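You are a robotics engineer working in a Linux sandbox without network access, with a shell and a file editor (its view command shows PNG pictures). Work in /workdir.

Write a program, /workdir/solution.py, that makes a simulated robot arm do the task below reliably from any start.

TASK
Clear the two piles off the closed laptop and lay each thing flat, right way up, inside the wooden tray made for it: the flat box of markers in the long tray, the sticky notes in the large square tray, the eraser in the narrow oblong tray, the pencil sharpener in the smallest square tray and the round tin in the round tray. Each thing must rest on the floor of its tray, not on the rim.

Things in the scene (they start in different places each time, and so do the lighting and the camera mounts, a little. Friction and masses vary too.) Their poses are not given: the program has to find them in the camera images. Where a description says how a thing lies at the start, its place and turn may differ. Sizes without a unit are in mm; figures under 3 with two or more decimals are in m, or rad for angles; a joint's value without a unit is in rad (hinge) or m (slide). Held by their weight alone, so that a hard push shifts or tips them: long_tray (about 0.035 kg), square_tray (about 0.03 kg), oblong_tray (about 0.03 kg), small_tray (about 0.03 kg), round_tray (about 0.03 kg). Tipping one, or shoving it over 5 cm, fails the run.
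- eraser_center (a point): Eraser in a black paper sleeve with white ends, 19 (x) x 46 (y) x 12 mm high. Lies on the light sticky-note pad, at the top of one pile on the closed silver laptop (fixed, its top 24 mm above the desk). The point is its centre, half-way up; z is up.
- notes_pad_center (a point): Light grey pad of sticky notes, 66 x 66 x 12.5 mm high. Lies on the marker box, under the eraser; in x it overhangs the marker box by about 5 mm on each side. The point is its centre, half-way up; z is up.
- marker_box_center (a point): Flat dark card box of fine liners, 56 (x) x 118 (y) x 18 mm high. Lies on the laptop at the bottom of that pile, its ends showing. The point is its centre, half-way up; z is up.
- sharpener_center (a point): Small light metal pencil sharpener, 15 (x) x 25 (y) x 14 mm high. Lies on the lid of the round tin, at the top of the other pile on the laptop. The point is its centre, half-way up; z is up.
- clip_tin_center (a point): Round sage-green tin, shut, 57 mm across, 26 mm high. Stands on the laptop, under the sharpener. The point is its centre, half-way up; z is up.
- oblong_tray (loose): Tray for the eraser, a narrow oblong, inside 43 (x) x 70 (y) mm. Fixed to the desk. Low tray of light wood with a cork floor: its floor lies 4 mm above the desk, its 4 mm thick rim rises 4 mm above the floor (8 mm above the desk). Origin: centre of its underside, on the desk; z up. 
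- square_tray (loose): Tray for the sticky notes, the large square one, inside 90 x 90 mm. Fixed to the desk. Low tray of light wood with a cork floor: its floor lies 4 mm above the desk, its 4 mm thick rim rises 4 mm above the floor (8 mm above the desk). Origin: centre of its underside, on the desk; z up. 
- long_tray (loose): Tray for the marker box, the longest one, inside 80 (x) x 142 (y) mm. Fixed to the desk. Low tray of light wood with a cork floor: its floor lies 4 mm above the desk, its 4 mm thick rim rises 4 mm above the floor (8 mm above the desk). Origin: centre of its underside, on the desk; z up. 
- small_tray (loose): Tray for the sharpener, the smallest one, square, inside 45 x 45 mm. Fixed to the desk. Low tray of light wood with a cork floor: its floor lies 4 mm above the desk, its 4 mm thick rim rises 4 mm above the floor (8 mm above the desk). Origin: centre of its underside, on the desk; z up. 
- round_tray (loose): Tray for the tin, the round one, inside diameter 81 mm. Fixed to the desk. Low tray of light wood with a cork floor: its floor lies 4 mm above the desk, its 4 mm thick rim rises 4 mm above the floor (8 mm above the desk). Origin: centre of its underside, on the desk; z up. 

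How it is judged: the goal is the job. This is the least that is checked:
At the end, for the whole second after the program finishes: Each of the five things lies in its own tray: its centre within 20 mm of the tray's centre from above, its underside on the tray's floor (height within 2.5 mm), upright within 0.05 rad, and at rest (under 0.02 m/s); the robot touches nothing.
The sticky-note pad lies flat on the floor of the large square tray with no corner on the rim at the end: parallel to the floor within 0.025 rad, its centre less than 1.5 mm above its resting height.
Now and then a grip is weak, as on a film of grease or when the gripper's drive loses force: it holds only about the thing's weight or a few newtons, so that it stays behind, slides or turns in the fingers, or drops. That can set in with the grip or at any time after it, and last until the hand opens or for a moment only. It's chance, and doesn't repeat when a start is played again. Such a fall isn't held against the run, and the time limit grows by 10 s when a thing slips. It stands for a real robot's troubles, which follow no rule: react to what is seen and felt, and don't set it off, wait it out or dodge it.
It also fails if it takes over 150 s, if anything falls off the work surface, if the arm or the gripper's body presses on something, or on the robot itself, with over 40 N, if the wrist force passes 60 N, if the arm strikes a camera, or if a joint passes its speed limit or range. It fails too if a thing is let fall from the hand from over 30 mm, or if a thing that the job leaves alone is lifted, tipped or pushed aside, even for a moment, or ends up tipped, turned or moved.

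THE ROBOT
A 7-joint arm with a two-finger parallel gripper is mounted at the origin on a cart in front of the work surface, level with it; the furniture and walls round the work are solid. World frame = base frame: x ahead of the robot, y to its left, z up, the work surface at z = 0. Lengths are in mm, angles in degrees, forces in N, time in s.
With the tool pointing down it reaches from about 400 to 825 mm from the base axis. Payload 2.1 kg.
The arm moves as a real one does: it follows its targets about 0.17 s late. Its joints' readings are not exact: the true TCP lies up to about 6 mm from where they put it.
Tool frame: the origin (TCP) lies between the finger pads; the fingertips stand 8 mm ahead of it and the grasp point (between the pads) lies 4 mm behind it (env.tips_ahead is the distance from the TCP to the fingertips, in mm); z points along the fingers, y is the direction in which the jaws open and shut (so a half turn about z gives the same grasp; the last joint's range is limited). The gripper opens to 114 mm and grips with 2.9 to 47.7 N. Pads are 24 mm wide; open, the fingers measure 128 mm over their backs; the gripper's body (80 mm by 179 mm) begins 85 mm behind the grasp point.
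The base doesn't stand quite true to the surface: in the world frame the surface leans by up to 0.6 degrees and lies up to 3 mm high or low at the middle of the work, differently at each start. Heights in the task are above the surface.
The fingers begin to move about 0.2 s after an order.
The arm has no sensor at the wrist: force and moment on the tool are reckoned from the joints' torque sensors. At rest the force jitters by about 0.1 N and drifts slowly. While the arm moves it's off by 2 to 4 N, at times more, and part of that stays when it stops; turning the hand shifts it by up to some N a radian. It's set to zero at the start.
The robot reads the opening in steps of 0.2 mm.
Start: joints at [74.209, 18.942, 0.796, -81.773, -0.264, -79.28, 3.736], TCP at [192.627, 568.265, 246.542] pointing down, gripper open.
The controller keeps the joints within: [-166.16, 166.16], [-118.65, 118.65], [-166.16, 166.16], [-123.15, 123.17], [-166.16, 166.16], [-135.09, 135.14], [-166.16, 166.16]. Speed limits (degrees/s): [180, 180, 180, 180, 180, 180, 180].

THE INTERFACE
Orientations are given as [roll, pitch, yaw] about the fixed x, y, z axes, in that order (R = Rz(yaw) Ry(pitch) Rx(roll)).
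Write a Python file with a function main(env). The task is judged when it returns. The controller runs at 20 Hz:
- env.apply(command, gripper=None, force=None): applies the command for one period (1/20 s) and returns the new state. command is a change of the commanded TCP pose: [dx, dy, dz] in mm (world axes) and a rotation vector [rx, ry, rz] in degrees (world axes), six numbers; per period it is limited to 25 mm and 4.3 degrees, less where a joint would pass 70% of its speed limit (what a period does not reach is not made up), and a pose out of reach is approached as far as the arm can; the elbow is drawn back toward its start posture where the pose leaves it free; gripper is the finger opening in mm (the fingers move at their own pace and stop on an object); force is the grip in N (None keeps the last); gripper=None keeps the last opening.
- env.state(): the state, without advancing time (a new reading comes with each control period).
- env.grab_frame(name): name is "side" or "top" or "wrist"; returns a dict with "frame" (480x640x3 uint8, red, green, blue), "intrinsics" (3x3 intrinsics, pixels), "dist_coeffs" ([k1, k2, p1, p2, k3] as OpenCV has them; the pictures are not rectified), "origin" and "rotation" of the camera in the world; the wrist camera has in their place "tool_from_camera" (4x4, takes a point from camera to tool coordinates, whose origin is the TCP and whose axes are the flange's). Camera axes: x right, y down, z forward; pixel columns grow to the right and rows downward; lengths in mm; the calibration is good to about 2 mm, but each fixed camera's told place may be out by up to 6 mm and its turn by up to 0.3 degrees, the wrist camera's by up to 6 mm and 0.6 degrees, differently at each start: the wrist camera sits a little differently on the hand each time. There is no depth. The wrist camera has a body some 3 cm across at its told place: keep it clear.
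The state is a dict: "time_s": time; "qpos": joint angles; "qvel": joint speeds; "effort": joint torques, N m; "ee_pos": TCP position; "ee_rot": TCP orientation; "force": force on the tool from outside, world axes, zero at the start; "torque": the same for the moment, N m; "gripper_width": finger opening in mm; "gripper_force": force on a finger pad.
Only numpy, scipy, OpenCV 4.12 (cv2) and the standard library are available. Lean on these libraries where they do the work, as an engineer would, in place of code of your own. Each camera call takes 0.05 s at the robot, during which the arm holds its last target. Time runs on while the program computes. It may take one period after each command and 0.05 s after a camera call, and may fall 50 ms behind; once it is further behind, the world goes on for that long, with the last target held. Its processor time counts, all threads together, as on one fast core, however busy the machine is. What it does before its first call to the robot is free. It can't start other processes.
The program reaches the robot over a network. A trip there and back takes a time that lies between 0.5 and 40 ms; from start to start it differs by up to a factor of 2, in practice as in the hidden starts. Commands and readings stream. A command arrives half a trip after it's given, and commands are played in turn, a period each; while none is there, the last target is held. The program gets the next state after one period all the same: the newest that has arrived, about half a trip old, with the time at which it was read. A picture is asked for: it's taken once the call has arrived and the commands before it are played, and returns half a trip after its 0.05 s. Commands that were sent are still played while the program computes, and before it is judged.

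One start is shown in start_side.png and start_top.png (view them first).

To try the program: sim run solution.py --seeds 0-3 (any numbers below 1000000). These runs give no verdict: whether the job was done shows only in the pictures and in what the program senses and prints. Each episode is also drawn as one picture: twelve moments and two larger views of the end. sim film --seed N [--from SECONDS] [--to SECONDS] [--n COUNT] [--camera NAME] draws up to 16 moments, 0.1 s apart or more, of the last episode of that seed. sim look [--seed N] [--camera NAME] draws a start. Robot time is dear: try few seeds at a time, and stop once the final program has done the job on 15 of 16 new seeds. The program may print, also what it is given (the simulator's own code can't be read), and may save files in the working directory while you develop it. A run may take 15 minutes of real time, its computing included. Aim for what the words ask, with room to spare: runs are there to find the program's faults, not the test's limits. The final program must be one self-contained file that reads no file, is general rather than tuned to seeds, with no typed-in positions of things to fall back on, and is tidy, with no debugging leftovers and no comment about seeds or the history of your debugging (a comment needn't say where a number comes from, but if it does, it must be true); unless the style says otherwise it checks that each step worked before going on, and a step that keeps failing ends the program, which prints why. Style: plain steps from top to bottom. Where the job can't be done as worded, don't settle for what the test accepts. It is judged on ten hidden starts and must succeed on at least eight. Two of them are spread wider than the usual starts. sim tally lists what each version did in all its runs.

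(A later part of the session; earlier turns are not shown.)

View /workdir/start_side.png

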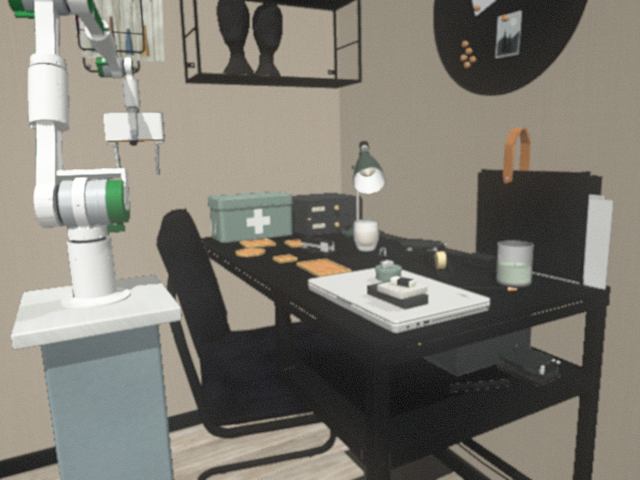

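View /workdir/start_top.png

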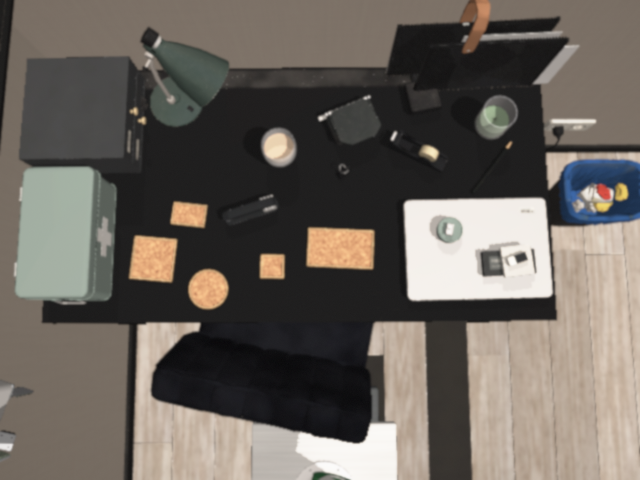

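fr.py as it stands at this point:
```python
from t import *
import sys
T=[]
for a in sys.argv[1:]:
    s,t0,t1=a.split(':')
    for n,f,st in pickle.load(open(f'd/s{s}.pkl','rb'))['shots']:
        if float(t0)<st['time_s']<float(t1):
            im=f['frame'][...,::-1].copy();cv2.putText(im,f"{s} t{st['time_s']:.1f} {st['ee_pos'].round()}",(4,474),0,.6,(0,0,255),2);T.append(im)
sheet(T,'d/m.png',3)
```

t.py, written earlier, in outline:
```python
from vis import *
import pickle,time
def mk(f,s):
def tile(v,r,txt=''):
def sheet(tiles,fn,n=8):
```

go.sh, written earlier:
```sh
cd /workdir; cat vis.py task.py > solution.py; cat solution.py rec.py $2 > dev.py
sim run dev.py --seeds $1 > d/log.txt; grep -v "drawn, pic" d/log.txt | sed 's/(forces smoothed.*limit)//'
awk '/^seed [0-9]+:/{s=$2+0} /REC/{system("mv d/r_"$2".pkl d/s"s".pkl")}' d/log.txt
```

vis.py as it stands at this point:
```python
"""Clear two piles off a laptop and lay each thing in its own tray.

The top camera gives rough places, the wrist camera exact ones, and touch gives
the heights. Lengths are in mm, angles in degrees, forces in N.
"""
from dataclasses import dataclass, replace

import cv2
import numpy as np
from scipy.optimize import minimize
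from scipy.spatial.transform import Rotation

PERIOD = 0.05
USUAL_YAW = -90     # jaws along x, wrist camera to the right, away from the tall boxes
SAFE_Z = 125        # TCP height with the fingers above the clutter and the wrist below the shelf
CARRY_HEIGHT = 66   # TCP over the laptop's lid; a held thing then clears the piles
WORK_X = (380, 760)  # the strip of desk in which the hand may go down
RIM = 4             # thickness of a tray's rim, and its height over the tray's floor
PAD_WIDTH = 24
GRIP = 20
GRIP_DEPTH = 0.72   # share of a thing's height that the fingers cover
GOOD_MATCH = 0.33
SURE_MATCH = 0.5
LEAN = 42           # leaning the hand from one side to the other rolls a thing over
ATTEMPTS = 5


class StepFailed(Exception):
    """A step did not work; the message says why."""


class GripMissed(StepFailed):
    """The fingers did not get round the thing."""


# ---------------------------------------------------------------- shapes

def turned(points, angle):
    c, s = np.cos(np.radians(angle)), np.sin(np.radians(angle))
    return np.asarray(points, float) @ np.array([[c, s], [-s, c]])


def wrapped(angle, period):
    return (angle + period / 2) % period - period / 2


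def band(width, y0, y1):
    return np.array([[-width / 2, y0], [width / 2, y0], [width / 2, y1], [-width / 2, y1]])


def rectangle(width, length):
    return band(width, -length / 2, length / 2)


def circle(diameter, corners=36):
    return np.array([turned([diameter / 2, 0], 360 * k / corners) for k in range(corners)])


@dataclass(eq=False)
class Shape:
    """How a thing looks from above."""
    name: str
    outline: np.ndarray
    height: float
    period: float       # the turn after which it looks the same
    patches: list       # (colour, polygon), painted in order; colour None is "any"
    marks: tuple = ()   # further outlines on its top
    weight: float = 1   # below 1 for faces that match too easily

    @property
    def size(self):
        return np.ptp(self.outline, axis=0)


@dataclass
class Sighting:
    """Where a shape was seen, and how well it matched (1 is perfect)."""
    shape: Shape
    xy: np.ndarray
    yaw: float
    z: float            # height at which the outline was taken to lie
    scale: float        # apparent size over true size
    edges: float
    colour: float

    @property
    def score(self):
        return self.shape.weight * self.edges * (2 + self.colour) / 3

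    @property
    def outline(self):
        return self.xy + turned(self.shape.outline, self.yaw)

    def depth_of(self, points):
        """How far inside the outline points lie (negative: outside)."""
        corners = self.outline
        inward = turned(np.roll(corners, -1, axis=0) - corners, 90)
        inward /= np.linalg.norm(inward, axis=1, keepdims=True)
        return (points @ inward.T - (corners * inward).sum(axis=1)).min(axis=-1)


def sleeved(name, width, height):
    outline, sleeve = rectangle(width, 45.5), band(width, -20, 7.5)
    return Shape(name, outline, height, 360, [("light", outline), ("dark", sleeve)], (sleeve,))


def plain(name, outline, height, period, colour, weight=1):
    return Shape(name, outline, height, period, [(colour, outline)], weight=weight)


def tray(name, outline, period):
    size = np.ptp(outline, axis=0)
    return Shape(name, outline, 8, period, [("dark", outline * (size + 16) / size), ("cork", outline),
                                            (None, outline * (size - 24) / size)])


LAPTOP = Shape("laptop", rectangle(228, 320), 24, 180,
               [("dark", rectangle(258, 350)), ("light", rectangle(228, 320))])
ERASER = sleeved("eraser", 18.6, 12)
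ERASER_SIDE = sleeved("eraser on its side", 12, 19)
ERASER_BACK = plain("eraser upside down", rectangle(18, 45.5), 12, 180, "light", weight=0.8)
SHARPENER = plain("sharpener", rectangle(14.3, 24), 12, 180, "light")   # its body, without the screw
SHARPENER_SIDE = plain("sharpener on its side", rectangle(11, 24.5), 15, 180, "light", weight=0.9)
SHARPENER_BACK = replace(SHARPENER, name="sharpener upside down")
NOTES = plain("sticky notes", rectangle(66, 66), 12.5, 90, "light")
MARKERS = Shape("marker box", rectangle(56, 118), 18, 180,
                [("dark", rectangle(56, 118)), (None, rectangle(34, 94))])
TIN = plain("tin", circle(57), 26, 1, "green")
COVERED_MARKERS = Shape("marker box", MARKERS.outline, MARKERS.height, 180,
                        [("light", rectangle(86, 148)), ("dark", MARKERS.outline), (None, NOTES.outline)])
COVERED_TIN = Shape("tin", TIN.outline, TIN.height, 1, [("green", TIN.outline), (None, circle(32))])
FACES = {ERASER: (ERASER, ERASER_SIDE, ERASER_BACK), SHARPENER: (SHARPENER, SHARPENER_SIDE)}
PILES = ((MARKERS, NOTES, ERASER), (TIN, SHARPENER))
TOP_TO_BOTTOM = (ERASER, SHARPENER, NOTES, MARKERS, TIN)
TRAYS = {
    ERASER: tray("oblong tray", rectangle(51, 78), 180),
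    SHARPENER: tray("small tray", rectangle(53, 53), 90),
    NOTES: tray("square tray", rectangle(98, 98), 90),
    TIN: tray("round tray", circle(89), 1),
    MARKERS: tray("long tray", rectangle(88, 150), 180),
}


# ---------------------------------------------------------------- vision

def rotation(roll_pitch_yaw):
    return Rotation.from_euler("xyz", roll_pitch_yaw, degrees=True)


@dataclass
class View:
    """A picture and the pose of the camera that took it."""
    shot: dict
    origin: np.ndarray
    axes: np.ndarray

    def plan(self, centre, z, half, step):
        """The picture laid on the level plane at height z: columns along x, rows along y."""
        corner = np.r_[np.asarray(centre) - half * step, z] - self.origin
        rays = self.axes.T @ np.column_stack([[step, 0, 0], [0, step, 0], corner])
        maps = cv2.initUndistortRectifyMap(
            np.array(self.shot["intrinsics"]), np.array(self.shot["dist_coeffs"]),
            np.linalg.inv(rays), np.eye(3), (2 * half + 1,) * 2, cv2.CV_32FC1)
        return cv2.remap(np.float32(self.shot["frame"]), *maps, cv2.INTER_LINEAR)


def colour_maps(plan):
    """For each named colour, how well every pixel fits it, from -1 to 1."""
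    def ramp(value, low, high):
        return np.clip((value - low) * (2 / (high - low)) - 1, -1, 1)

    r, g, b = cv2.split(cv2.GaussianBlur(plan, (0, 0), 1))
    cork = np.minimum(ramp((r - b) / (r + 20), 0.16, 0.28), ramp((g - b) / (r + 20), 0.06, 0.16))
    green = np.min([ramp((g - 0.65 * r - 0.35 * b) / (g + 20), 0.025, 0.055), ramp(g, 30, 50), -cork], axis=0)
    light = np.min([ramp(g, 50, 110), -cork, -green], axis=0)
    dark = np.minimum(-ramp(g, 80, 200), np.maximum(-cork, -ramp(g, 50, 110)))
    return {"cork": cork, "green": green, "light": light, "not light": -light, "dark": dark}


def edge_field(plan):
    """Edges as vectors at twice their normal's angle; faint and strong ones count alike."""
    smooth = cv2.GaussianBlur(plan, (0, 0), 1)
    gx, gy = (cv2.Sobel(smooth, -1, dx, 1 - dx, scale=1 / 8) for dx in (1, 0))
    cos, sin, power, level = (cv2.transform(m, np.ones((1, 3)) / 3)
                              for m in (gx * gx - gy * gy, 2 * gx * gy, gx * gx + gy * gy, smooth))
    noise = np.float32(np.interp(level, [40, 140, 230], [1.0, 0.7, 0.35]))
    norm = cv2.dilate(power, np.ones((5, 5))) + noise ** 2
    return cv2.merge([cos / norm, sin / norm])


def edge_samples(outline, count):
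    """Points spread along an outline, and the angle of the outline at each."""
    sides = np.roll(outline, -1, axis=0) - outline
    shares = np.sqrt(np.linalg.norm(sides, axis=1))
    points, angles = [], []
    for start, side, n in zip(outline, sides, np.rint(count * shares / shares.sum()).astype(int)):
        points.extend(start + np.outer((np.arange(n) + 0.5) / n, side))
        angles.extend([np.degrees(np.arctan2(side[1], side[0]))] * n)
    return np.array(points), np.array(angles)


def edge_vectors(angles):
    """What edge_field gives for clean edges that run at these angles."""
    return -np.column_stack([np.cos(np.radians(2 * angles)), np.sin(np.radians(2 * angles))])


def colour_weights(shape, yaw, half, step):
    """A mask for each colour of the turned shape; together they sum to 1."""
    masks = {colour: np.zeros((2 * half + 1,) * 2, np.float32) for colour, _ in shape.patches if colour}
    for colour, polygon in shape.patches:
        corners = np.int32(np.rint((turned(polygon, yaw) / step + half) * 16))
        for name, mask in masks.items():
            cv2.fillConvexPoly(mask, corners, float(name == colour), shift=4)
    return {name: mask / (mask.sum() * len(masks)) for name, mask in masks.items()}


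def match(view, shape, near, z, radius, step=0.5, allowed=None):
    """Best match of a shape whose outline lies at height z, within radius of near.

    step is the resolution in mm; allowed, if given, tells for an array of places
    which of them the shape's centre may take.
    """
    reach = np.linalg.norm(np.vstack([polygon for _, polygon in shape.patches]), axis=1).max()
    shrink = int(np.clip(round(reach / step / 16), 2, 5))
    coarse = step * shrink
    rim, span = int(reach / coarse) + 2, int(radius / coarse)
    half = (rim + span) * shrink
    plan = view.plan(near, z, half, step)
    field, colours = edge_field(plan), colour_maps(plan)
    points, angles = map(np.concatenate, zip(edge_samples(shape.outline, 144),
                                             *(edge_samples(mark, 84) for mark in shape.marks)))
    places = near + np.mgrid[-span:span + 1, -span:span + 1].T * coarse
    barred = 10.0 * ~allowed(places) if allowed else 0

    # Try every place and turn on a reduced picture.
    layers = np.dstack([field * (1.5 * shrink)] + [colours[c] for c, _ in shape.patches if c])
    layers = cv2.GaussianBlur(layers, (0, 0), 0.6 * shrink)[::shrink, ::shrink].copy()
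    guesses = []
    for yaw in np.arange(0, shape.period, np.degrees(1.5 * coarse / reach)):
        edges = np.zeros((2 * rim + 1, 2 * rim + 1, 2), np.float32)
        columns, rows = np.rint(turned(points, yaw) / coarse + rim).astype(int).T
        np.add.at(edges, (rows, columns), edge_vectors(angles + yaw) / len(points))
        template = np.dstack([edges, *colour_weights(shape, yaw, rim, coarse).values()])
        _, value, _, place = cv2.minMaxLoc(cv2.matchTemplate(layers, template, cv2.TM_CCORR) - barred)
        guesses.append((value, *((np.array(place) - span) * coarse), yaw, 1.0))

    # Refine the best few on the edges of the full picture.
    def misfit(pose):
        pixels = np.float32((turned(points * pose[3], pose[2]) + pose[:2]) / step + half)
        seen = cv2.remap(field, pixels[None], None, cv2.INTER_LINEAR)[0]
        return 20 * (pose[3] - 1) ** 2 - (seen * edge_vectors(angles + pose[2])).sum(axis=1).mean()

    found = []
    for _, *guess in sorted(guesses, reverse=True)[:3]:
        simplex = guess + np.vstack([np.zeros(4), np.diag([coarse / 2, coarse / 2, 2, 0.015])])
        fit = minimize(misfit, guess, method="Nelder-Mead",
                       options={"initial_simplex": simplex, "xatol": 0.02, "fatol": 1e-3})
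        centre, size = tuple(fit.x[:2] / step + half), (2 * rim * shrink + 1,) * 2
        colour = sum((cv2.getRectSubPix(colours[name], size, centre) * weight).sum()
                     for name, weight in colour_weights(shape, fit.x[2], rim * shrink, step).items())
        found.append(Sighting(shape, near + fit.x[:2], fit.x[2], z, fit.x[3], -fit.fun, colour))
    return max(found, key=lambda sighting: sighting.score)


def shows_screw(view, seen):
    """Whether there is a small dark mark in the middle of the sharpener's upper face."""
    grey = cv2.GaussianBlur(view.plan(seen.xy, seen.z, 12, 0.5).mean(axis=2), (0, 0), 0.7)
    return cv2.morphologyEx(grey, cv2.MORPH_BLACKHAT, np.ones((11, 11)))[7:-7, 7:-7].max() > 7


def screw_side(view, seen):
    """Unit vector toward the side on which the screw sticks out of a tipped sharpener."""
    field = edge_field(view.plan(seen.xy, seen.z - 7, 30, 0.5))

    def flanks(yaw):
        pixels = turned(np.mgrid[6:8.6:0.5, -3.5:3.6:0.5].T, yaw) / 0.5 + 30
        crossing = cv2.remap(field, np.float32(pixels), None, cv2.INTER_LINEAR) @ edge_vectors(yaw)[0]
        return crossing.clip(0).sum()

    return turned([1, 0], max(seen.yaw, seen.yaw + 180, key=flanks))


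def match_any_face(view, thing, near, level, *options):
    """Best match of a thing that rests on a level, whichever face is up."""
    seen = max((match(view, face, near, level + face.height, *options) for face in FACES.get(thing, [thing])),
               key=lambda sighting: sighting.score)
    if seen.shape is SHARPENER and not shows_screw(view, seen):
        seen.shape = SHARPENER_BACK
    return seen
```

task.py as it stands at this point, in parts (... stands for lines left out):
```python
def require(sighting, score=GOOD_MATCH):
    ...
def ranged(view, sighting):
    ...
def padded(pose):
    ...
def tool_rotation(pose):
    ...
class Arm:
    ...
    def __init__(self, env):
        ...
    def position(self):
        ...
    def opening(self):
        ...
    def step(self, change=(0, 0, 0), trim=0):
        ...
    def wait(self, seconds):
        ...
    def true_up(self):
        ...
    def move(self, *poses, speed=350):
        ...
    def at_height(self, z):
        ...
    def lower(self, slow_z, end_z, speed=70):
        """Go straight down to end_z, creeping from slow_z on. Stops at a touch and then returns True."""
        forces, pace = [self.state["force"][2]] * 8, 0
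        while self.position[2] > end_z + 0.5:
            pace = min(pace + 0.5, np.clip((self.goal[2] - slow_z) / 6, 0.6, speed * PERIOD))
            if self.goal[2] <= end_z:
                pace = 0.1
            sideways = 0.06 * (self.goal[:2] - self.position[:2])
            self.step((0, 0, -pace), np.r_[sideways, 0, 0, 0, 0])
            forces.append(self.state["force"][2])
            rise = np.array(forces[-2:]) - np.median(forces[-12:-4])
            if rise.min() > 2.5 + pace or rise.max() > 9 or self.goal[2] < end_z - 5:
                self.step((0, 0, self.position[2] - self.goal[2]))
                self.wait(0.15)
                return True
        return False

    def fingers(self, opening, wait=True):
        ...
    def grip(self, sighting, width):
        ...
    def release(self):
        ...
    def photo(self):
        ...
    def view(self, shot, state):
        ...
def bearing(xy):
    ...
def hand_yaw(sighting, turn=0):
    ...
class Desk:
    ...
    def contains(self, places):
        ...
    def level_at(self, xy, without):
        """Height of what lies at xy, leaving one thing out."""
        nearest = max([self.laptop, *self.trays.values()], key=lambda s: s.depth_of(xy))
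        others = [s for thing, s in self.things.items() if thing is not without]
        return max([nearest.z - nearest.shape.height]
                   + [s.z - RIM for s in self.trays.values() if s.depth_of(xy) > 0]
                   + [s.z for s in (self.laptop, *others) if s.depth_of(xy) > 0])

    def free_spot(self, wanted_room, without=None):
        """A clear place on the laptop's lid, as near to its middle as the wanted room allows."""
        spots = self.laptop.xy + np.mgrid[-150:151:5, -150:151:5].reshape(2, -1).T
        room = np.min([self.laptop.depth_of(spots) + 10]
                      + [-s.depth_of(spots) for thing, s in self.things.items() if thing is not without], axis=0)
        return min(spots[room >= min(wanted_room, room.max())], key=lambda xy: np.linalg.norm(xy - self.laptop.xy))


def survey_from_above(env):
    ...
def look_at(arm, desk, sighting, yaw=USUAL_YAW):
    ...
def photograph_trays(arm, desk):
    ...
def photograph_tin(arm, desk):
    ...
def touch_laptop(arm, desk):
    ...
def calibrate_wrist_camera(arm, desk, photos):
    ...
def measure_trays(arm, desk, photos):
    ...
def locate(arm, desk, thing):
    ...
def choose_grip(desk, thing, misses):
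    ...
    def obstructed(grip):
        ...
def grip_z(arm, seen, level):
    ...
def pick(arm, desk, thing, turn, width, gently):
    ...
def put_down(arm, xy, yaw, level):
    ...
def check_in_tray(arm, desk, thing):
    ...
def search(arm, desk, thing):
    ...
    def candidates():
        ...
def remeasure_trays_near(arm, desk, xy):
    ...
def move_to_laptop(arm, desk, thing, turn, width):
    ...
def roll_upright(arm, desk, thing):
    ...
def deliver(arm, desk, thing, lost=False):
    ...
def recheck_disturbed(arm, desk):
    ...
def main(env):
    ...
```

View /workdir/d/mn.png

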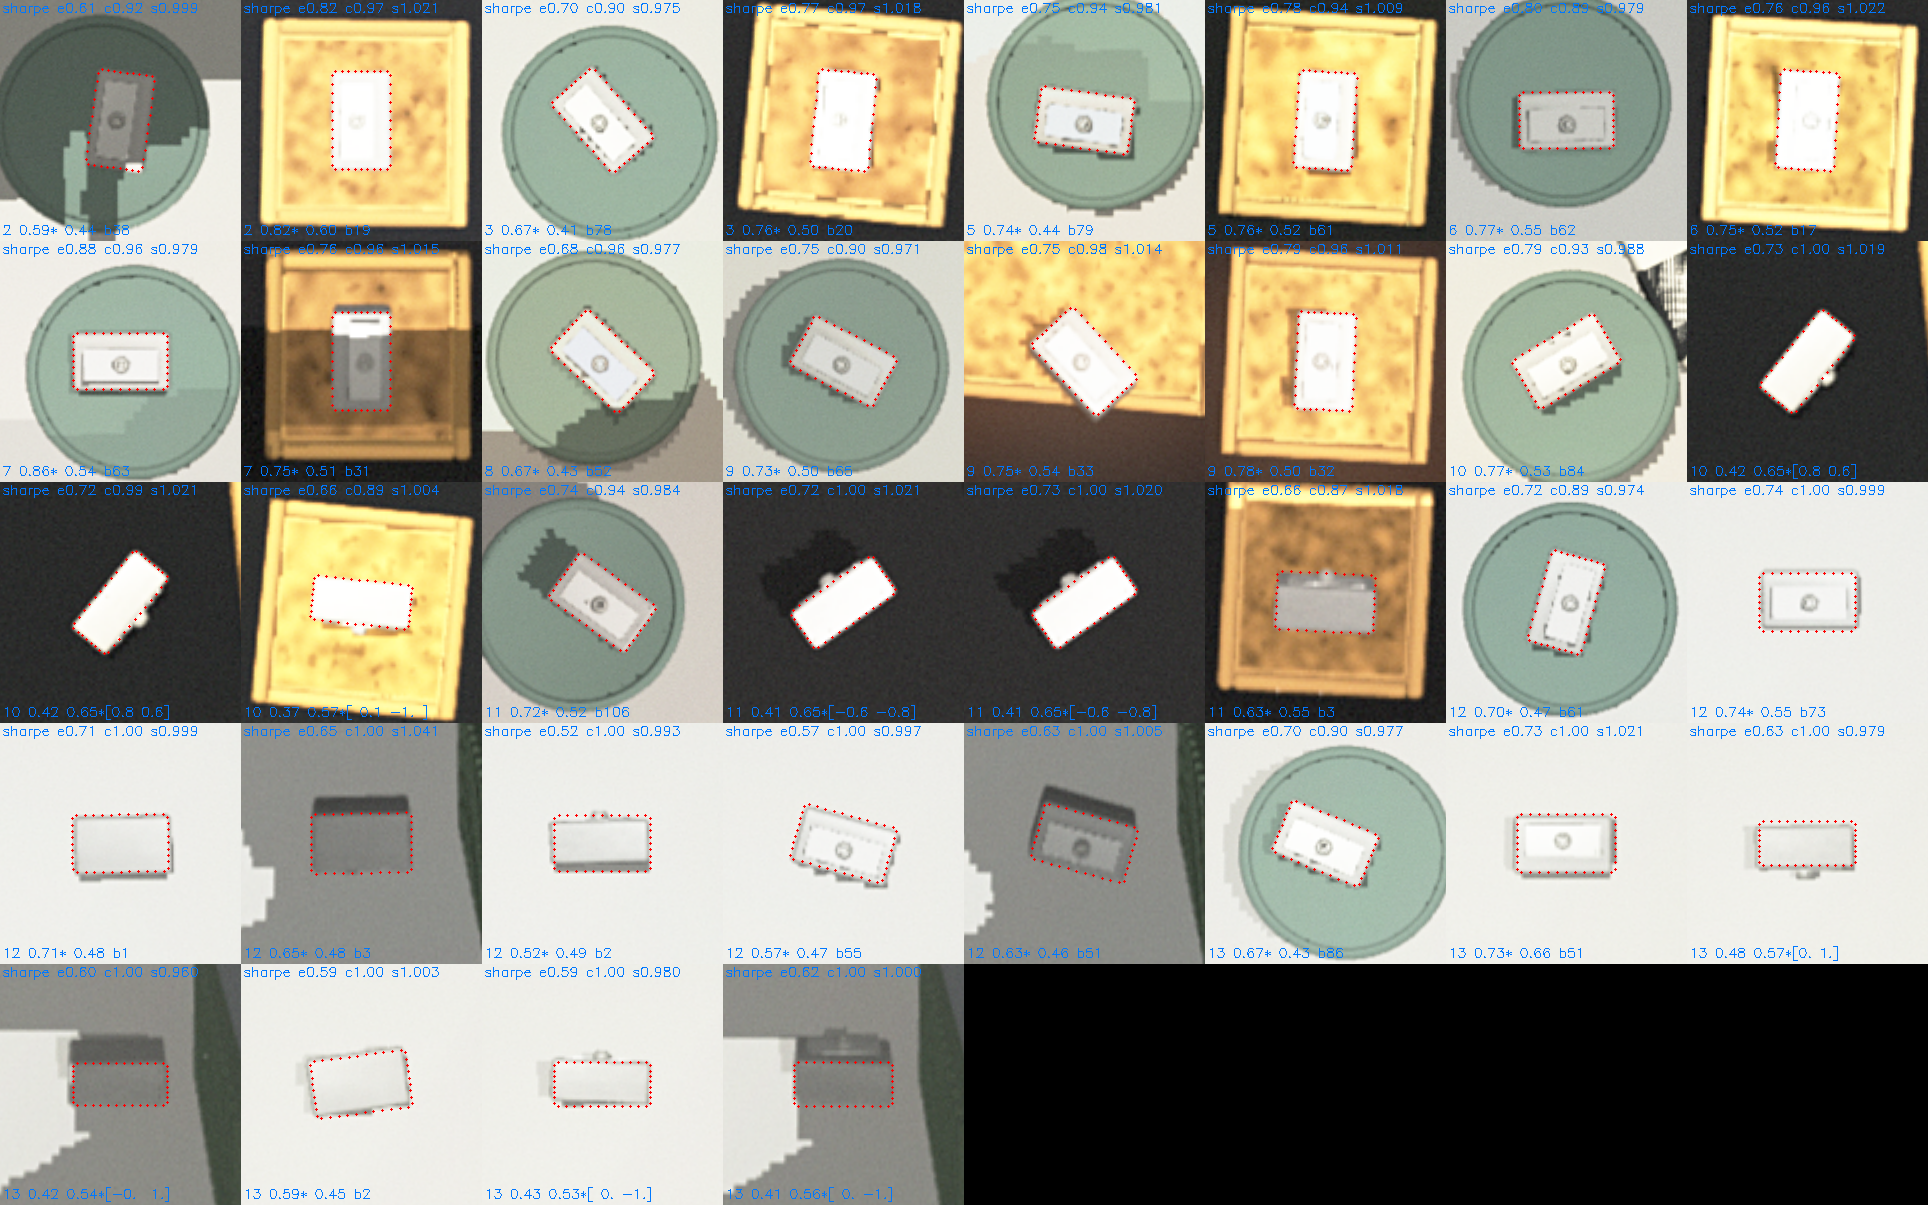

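```bash
cd /workdir; python3 - <<'E'
s=open('vis.py').read()
s=s[:s.index('    seen = max((match(view, face')]+'''    faces = [match(view, face, near, level + face.height, *options) for face in FACES.get(thing, [thing])]
    best = max(faces, key=lambda sighting: sighting.score)
    if thing is SHARPENER:
        if faces[0].score > 0.8 * best.score and shows_screw(view, faces[0]):
            return faces[0]
        faces[0].shape = SHARPENER_BACK
    return best
'''
s=s.replace('15, 180, "light", weight=0.9)','15, 180, "light")').replace('.max() > 7','.max() > 9')
open('vis.py','w').write(s)
s=open('task.py').read()
s=s.replace('''    def free_spot''','''    def in_tray(self, thing):
        """Whether a thing was last seen right way up near its tray's middle, clear of the rim all round."""
        seen, target = self.things[thing], self.trays[thing]
        return (seen.shape is thing and np.linalg.norm(seen.xy - target.xy) < 12
                and target.depth_of(seen.outline).min() > RIM + 3)

    def free_spot''')
open('task.py','w').write(s)
E
echo "_WHICH=('eraser',)" > e.py; echo "_WHICH=('sharpener',)" > sh.py;echo "_WHICH=('tin',)" > ti.py; bash go.sh 9-10 "hook.py e.py";  bash go.sh 10-12 "hook.py sh.py"; bash go.sh 13-14 "hook.py e.py"; bash go.sh 5 "hook.py ti.py"
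```

```text
seed 9: ran (99.21 s, 5.63 s of it while the program computed)
  peaks : {'wrist_N': 13.98, 'joint_speed': 0.64}
  printed:
    DROP
    eraser: it slipped out of the fingers
      found eraser t29-31 [590. 134.] [663. 119.] z6 e0.71 c0.95
      check eraser t46 tray moved [-3.3 -0.6] off [-0.   0.4] yaw -0.4 e0.66 c0.67 | pick e0.70 c0.97 w18.8
      check sharpener t60 tray moved [ 0.1 -0.4] off [-1.3  0.4] yaw -0.1 e0.79 c0.95 | pick e0.75 c0.90 w14.9
      check sticky notes t71 tray moved [-0.1  0. ] off [-0.9  0.2] yaw -0.0 e0.82 c0.97 | pick e0.68 c1.00 w65.9
      check marker box t84 tray moved [ 0.7 -0.4] off [-1.1  0.2] yaw 0.0 e0.78 c0.49 | pick e0.86 c0.63 w55.9
      check tin t98 tray moved [ 0.2 -0.5] off [-0.7  0.2] yaw -0.0 e0.80 c0.93 | pick e0.75 c0.93 w55.5
    All five things were seen in their trays.
    REC 363873
seed 10: ran (123.57 s, 5.29 s of it while the program computed)
  peaks : {'wrist_N': 12.19, 'joint_speed': 0.59}
  printed:
    DROP
    eraser: it slipped out of the fingers
      found eraser on its side t28-30 [ 504. -308.] [ 525. -286.] z44 e0.56 c0.95
      sees eraser on its side t31 0.61 [ 525. -286.]
      sees eraser on its side t44 0.59 [ 566. -261.]
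      check eraser t66 tray moved [0.  0.1] off [-0.1 -1.3] yaw -0.2 e0.69 c0.86 | pick e0.52 c0.96 w18.6
      check sharpener t80 tray moved [-0.   0.1] off [-0.5 -1.2] yaw 0.1 e0.77 c0.97 | pick e0.78 c0.94 w14.9
      check sticky notes t95 tray moved [ 0.8 -0.9] off [-0.8  0.5] yaw 0.1 e0.82 c0.95 | pick e0.57 c1.00 w65.9
      check marker box t109 tray moved [ 0.1 -0.7] off [-0.3  0.5] yaw 0.2 e0.83 c0.44 | pick e0.89 c0.91 w55.9
      check tin t122 tray moved [-0.4 -1.1] off [-0.5 -0. ] yaw 0.3 e0.83 c0.95 | pick e0.67 c0.97 w55.9
    All five things were seen in their trays.
    REC 379040
2 run
seed 10: ran (147.78 s, 5.53 s of it while the program computed)
  peaks : {'wrist_N': 10.32, 'joint_speed': 0.59}
  printed:
      check eraser t35 tray moved [-0.1  0.2] off [-0.2 -1. ] yaw 0.5 e0.69 c0.81 | pick e0.55 c0.97 w18.6
    DROP
    sharpener: it slipped out of the fingers
      found sharpener upside down t44-45 [466.  27.] [516.  15.] z13 e0.78 c0.99
      sees sharpener upside down t48 0.76 [516.  15.]
    sharpener: the fingers shut to 19 mm, not 14
      found sharpener upside down t55-57 [516.  15.] [510.  15.] z13 e0.79 c1.00
      sees sharpener upside down t59 0.79 [510.  15.]
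      sees sharpener upside down t73 0.55 [ 569. -264.]
      sees sharpener on its side t83 0.50 [ 564. -273.]
      check sharpener t105 tray moved [-0.   0.1] off [-0.5 -1.1] yaw 0.2 e0.76 c0.97 | pick e0.55 c1.00 w14.9
      check sticky notes t119 tray moved [ 0.8 -1. ] off [-0.8  0.5] yaw -0.0 e0.82 c0.96 | pick e0.58 c1.00 w65.9
      check marker box t134 tray moved [ 0.4 -0.5] off [-0.6  0.3] yaw 0.2 e0.84 c0.42 | pick e0.88 c0.90 w55.9
      check tin t146 tray moved [-0.3 -1. ] off [-0.5 -0.2] yaw -0.3 e0.83 c0.94 | pick e0.67 c0.97 w55.9
    All five things were seen in their trays.
    REC 379040
seed 11: ran (144.04 s, 4.7 s of it while the program computed)
  peaks : {'wrist_N': 11.37, 'joint_speed': 0.62}
  printed:
      check eraser t36 tray moved [ 0.5 -0.8] off [-1.   0.1] yaw -0.5 e0.66 c0.58 | pick e0.59 c0.95 w18.6
    DROP
    sharpener: it slipped out of the fingers
      found sharpener upside down t46-47 [481. -36.] [457. -39.] z7 e0.78 c1.00
      sees sharpener upside down t50 0.80 [456. -39.]
      sees sharpener upside down t64 0.63 [ 572. -332.]
      sees sharpener on its side t74 0.59 [ 568. -337.]
      check sharpener t97 tray moved [ 0.3 -0.8] off [ 0.1 -1. ] yaw -0.2 e0.81 c0.95 | pick e0.52 c1.00 w14.9
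    sticky notes: it slipped out of the fingers
      found sticky notes t104-106 [ 491. -253.] [ 489. -254.] z54 e0.61 c0.99
      check sticky notes t116 tray moved [0.2 1. ] off [-1.4 -1.1] yaw -0.1 e0.84 c0.96 | pick e0.63 c0.99 w65.9
      check marker box t128 tray moved [0.1 0.1] off [-0.6 -0.7] yaw -0.0 e0.82 c0.32 | pick e0.90 c0.85 w55.9
      check tin t143 tray moved [ 0.1 -0.8] off [-0.8 -0.6] yaw -0.1 e0.81 c0.53 | pick e0.68 c0.90 w55.5
    All five things were seen in their trays.
    REC 352555
seed 12: ran (97.44 s, 4.58 s of it while the program computed)
  peaks : {'wrist_N': 13.08, 'joint_speed': 0.65}
  printed:
      check eraser t35 tray moved [-0.3 -0.1] off [ 1.4 -0. ] yaw 0.8 e0.67 c0.87 | pick e0.58 c0.97 w18.6
    DROP
    sharpener: it slipped out of the fingers
      found sharpener t43-45 [ 575. -135.] [ 579. -178.] z69 e0.60 c1.00
      check sharpener t57 tray moved [ 0.6 -1.2] off [0.2 1. ] yaw -0.3 e0.76 c0.97 | pick e0.59 c1.00 w14.7
      check sticky notes t71 tray moved [ 0.1 -0.8] off [0.1 0.1] yaw -0.1 e0.82 c0.97 | pick e0.62 c1.00 w65.9
      check marker box t82 tray moved [ 0.2 -0.2] off [ 0.4 -0.4] yaw -0.1 e0.83 c0.54 | pick e0.88 c0.94 w55.9
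      check tin t96 tray moved [-0.   0.1] off [ 0.6 -1.1] yaw 0.2 e0.88 c0.94 | pick e0.88 c0.99 w55.7
    All five things were seen in their trays.
    REC 352362
3 run
seed 13: ran (155.31 s, 20.95 s of it while the program computed)
  peaks : {'wrist_N': 12.52, 'joint_speed': 0.61}
  printed:
    DROP
    eraser: it slipped out of the fingers
      found eraser upside down t29-38 [ 570. -189.] [ 558. -119.] z36 e0.61 c0.97
    eraser: cannot see the eraser upside down (best match 0.24)
      found eraser upside down t42-53 [ 558. -119.] [ 602. -257.] z36 e0.59 c0.87
      sees eraser upside down t56 0.43 [ 603. -255.]
      sees eraser upside down t70 0.38 [ 490. -249.]
      sees eraser on its side t80 0.54 [ 484. -255.]
      check eraser t103 tray moved [-0.2 -0.2] off [-0.4 -2.3] yaw 0.2 e0.62 c0.44 | pick e0.46 c0.90 w18.8
      check sharpener t116 tray moved [ 0.  -0.2] off [-1.1  0.5] yaw -0.1 e0.78 c0.97 | pick e0.70 c0.87 w14.9
      check sticky notes t128 tray moved [ 0.5 -0.5] off [-0.9  0.4] yaw 0.0 e0.84 c0.97 | pick e0.60 c1.00 w65.9
      check marker box t142 tray moved [ 0.3 -0.9] off [-0.6  1.1] yaw -0.1 e0.81 c0.57 | pick e0.87 c0.80 w55.9
      check tin t154 tray moved [0.5 0. ] off [-1.6 -0.5] yaw 0.2 e0.84 c0.95 | pick e0.87 c0.93 w56.1
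    All five things were seen in their trays.
    REC 388662
seed 14: ran (91.81 s, 4.7 s of it while the program computed)
  peaks : {'wrist_N': 8.78, 'joint_speed': 0.59}
  printed:
    DROP
    eraser: it slipped out of the fingers
      found eraser t29-31 [513.   8.] [507.  13.] z16 e0.65 c0.60
      check sharpener t46 tray moved [ 0.1 -0.9] off [-0.5  1.2] yaw 0.1 e0.78 c0.98 | pick e0.81 c0.97 w14.9
      check sticky notes t60 tray moved [-0.6 -0.7] off [-0.6 -0.1] yaw 0.0 e0.83 c0.96 | pick e0.66 c1.00 w65.9
      check marker box t74 tray moved [ 0.2 -0.6] off [ 0.6 -1. ] yaw 0.0 e0.73 c0.62 | pick e0.83 c0.93 w55.9
      check tin t88 tray moved [ 0.4 -0.8] off [-1.1  0.2] yaw -0.2 e0.82 c0.45 | pick e0.73 c0.95 w56.1
      check eraser t90 tray moved [-0.3 -0. ] off [-5.7  4.1] yaw -2.4 e0.64 c0.59 
    All five things were seen in their trays.
    REC 350386
2 run
seed 5: ran (101.05 s, 3.82 s of it while the program computed)
  peaks : {'wrist_N': 9.41, 'joint_speed': 0.56}
  printed:
      check eraser t36 tray moved [-0.1 -0.2] off [ 0.4 -0.2] yaw -0.3 e0.62 c0.82 | pick e0.58 c0.96 w18.6
      check sharpener t50 tray moved [ 0.5 -1.4] off [-0.8  0.9] yaw -0.3 e0.78 c0.93 | pick e0.75 c0.94 w14.9
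      check sticky notes t64 tray moved [ 0.1 -1.3] off [-0.5  0.2] yaw -0.2 e0.83 c0.96 | pick e0.56 c0.99 w65.9
      check marker box t78 tray moved [ 0.2 -0.4] off [-0.2 -0.7] yaw -0.1 e0.83 c0.86 | pick e0.87 c0.86 w55.9
    DROP
    tin: it slipped out of the fingers
      found tin t86-87 [544.  14.] [555.  20.] z28 e0.71 c0.93
      check tin t100 tray moved [0.2 0.5] off [-0.7 -0.6] yaw -0.4 e0.81 c0.95 | pick e0.79 c0.91 w55.5
    All five things were seen in their trays.
    REC 357193
1 run
```

```bash
cd /workdir; python3 fr.py 13:29:104
```

View /workdir/d/m.png

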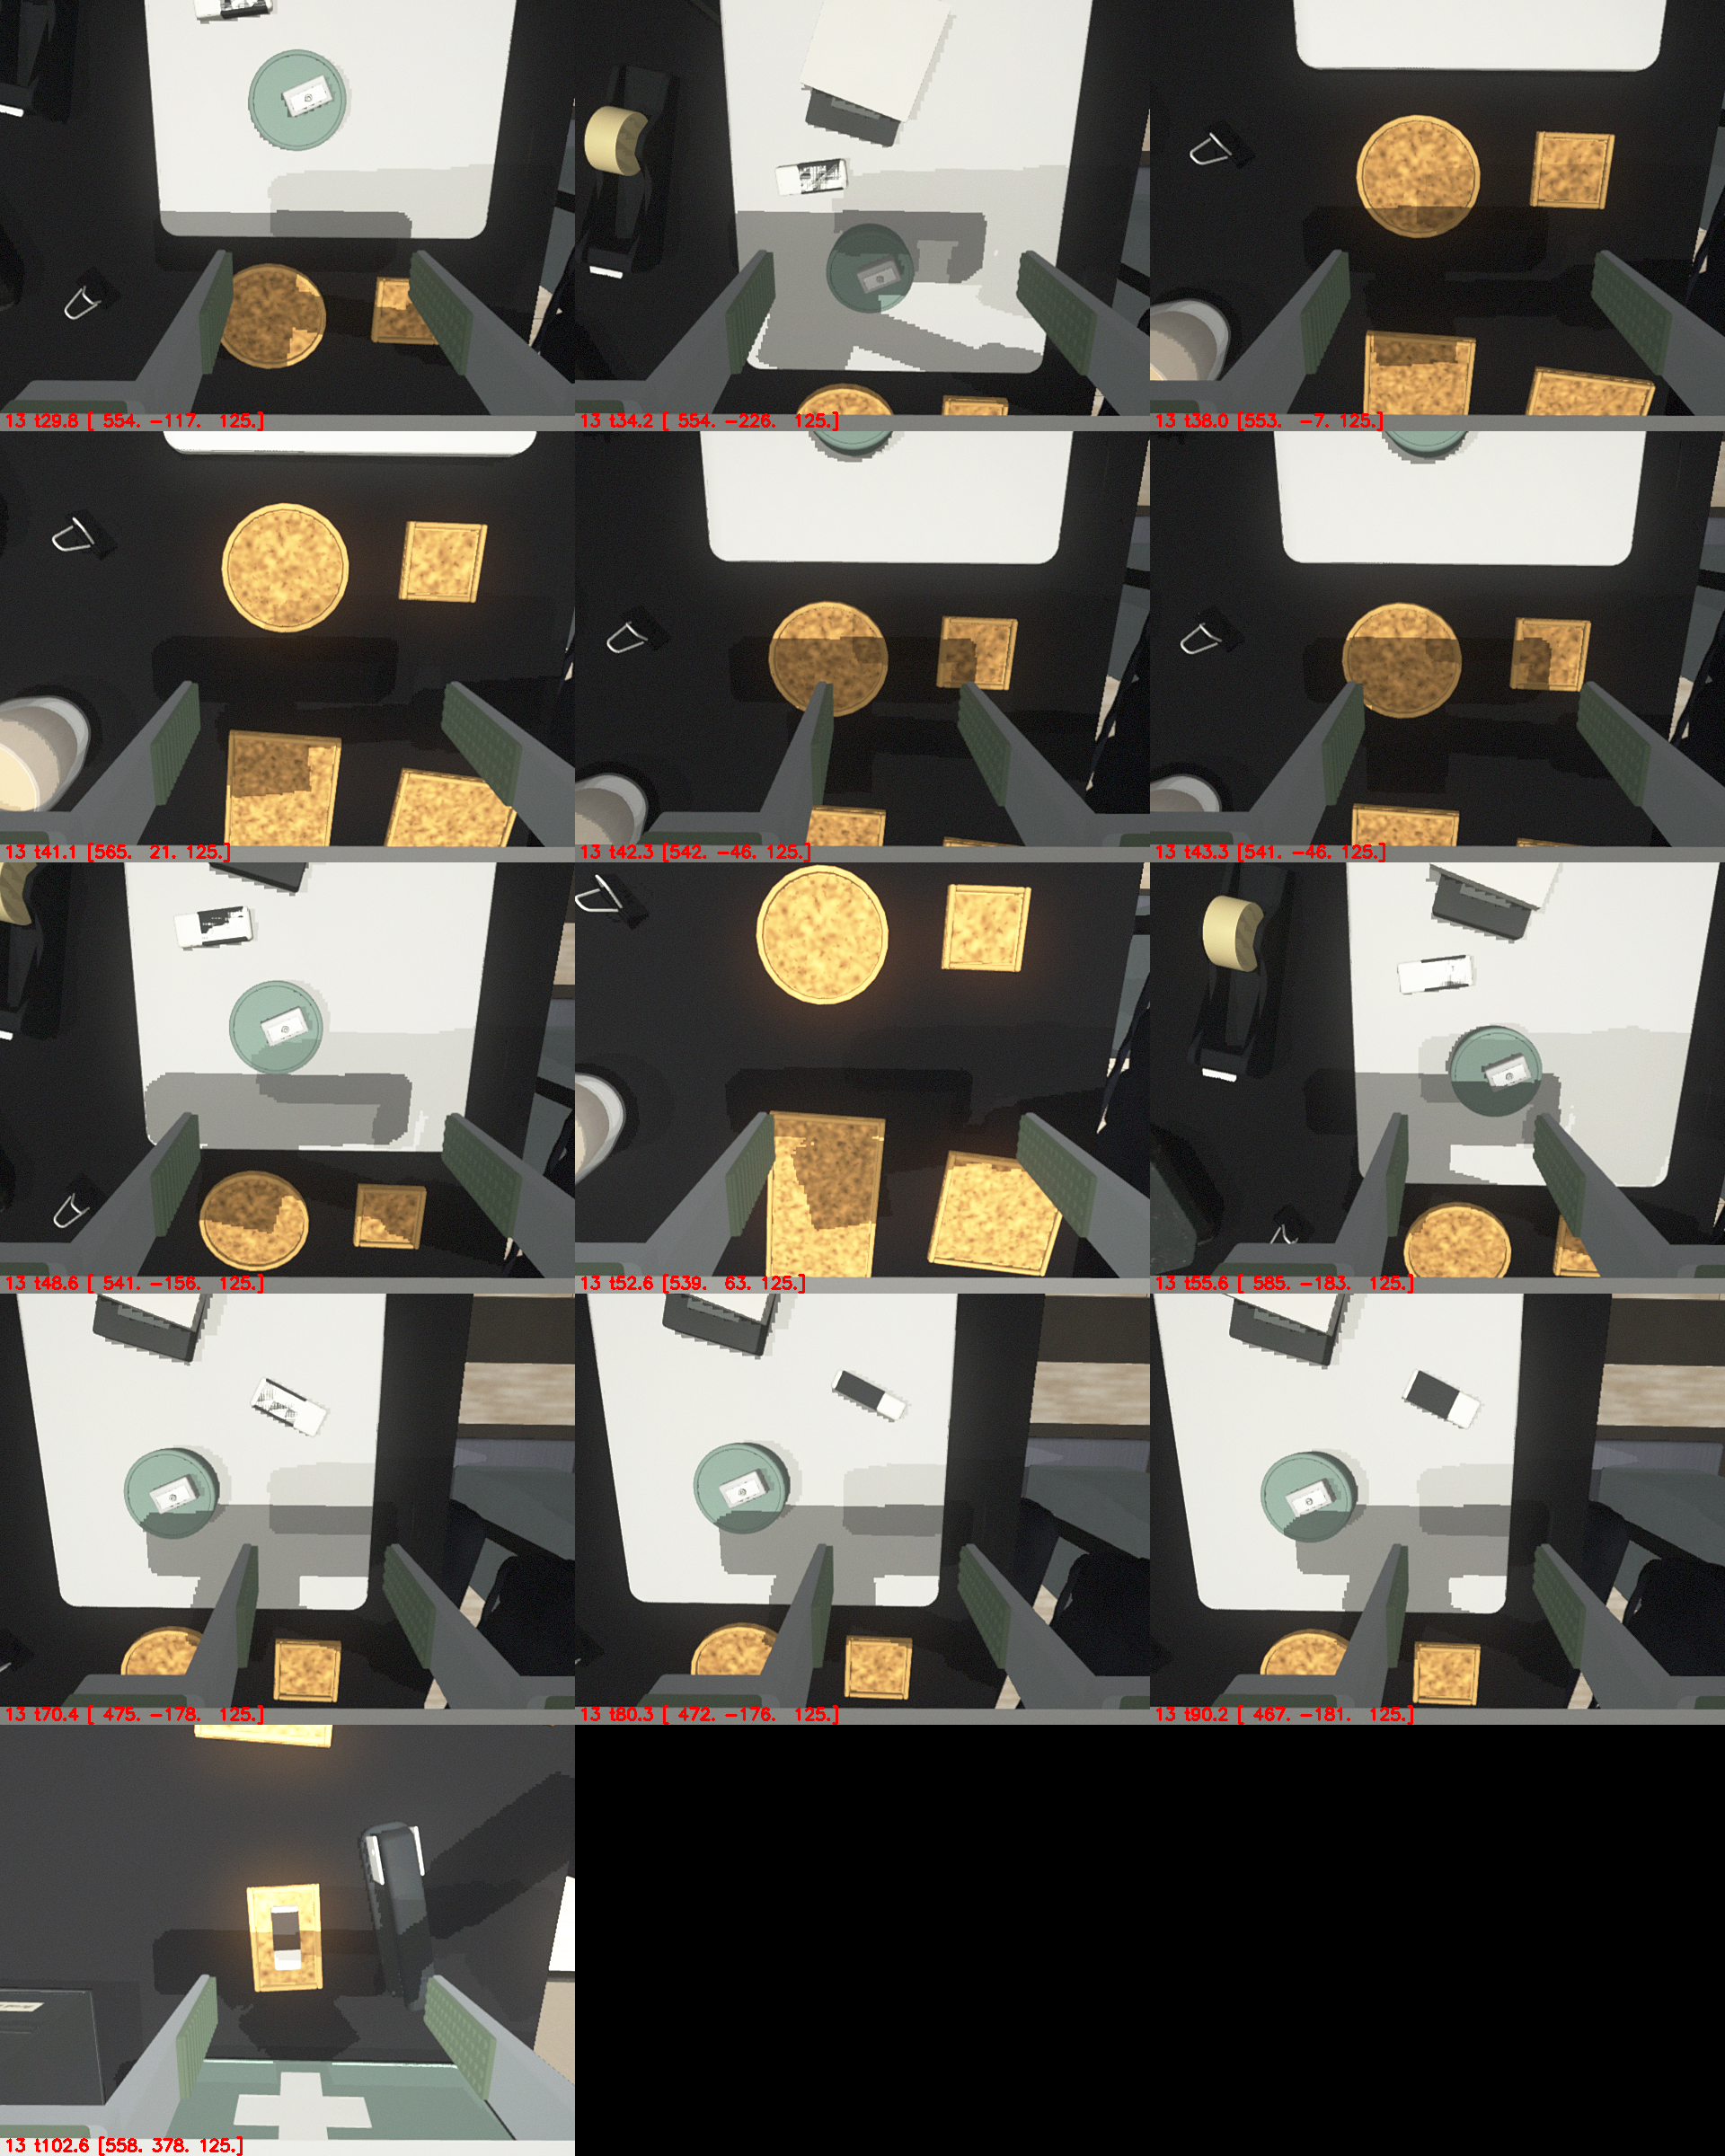

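```bash
cd /workdir; python3 - <<'E'
s=open('vis.py').read()
s=s.replace('*maps, cv2.INTER_LINEAR)','*maps, cv2.INTER_LINEAR, borderValue=(-1, -1, -1))')
s=s.replace('''at height z: columns along x, rows along y."""''','''at height z: columns along x, rows along y, -1 where unseen."""''')
s=s.replace('''colour_maps(plan)
    points''','''colour_maps(plan)
    field[cv2.erode(plan[..., 0], np.ones((11, 11))) < 0] = 0
    points''')
open('vis.py','w').write(s)
E
cat vis.py task.py > sv.py; cat >> sv.py <<'E'

def main(env):
    d=survey_from_above(env);T=list(d.trays.values());l=max(T,key=lambda t:t.xy[1])
    print('R trays %.2f lap %.2f'%(min(t.score for t in T),d.laptop.score),[(round(float(s.score),2),int(d.laptop.depth_of(s.xy))) for s in d.things.values()],'sep',int(np.linalg.norm(d.things[TIN].xy-d.things[MARKERS].xy)),'maxyaw',int(max(abs(wrapped(t.yaw,t.shape.period)) for t in T)),'x',int(min(t.xy[0] for t in T)),int(max(t.xy[0] for t in T)),l.shape.name,l.xy.round(),'gap',int(min(-a.depth_of(b.outline).max() for a in T for b in T if a is not b)))
E
sim run sv.py --seeds 20-39 | grep -E "R trays|Error|cannot"
python3 - <<'E'
from t import *
o=pickle.load(open('d/q_391631.pkl','rb'));v=[mk(f,s) for t,f,s in o if t=='tray'][-1]
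for z in (120,150):
    d=v.axes@np.linalg.inv(v.shot['intrinsics'])@[340,345,1];print(v.origin+d*(z-v.origin[2])/d[2])
E
```

```text
    R trays 0.71 lap 0.72 [(0.4, 81), (0.37, 75)] sep 164 maxyaw 6 x 459 594 oblong tray [546. 385.] gap 39
    R trays 0.76 lap 0.75 [(0.41, 83), (0.58, 89)] sep 147 maxyaw 5 x 458 653 square tray [459. 392.] gap 33
    R trays 0.74 lap 0.78 [(0.44, 81), (0.61, 84)] sep 155 maxyaw 6 x 440 587 oblong tray [457. 404.] gap 35
    R trays 0.71 lap 0.76 [(0.47, 93), (0.5, 83)] sep 147 maxyaw 5 x 451 670 round tray [543. 277.] gap 33
    R trays 0.72 lap 0.80 [(0.49, 92), (0.48, 79)] sep 148 maxyaw 5 x 489 619 oblong tray [489. 408.] gap 29
    R trays 0.72 lap 0.76 [(0.47, 90), (0.44, 80)] sep 149 maxyaw 5 x 480 637 long tray [504. 319.] gap 35
    R trays 0.75 lap 0.76 [(0.49, 79), (0.6, 78)] sep 167 maxyaw 4 x 431 617 square tray [432. 303.] gap 40
    R trays 0.76 lap 0.79 [(0.44, 88), (0.56, 93)] sep 137 maxyaw 3 x 415 676 small tray [416. 401.] gap 47
    R trays 0.74 lap 0.79 [(0.51, 76), (0.52, 75)] sep 171 maxyaw 6 x 446 642 round tray [456. 396.] gap 24
    R trays 0.77 lap 0.77 [(0.5, 77), (0.62, 93)] sep 138 maxyaw 3 x 430 615 round tray [460. 404.] gap 35
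    R trays 0.77 lap 0.78 [(0.43, 92), (0.55, 84)] sep 143 maxyaw 5 x 425 642 square tray [555. 387.] gap 33
    R trays 0.75 lap 0.81 [(0.5, 84), (0.59, 80)] sep 154 maxyaw 6 x 419 591 round tray [591. 399.] gap 31
    R trays 0.73 lap 0.80 [(0.51, 75), (0.62, 76)] sep 156 maxyaw 2 x 440 664 round tray [440. 382.] gap 30
    R trays 0.75 lap 0.77 [(0.48, 75), (0.58, 79)] sep 169 maxyaw 6 x 412 574 round tray [574. 385.] gap 29
    R trays 0.73 lap 0.77 [(0.5, 87), (0.48, 90)] sep 142 maxyaw 6 x 473 636 long tray [499. 316.] gap 27
    R trays 0.74 lap 0.78 [(0.49, 84), (0.63, 76)] sep 156 maxyaw 6 x 447 593 oblong tray [581. 412.] gap 33
    R trays 0.75 lap 0.77 [(0.51, 81), (0.61, 74)] sep 164 maxyaw 4 x 439 670 long tray [537. 358.] gap 28
    R trays 0.72 lap 0.76 [(0.51, 83), (0.74, 82)] sep 158 maxyaw 5 x 433 653 square tray [609. 379.] gap 31
    R trays 0.75 lap 0.77 [(0.51, 74), (0.59, 78)] sep 168 maxyaw 5 x 459 666 oblong tray [460. 392.] gap 39
    R trays 0.77 lap 0.81 [(0.51, 80), (0.65, 73)] sep 167 maxyaw 3 x 447 624 round tray [548. 408.] gap 29
[583.02943602 422.0737013  120.        ]
[584.77024576 406.39237565 150.        ]
```

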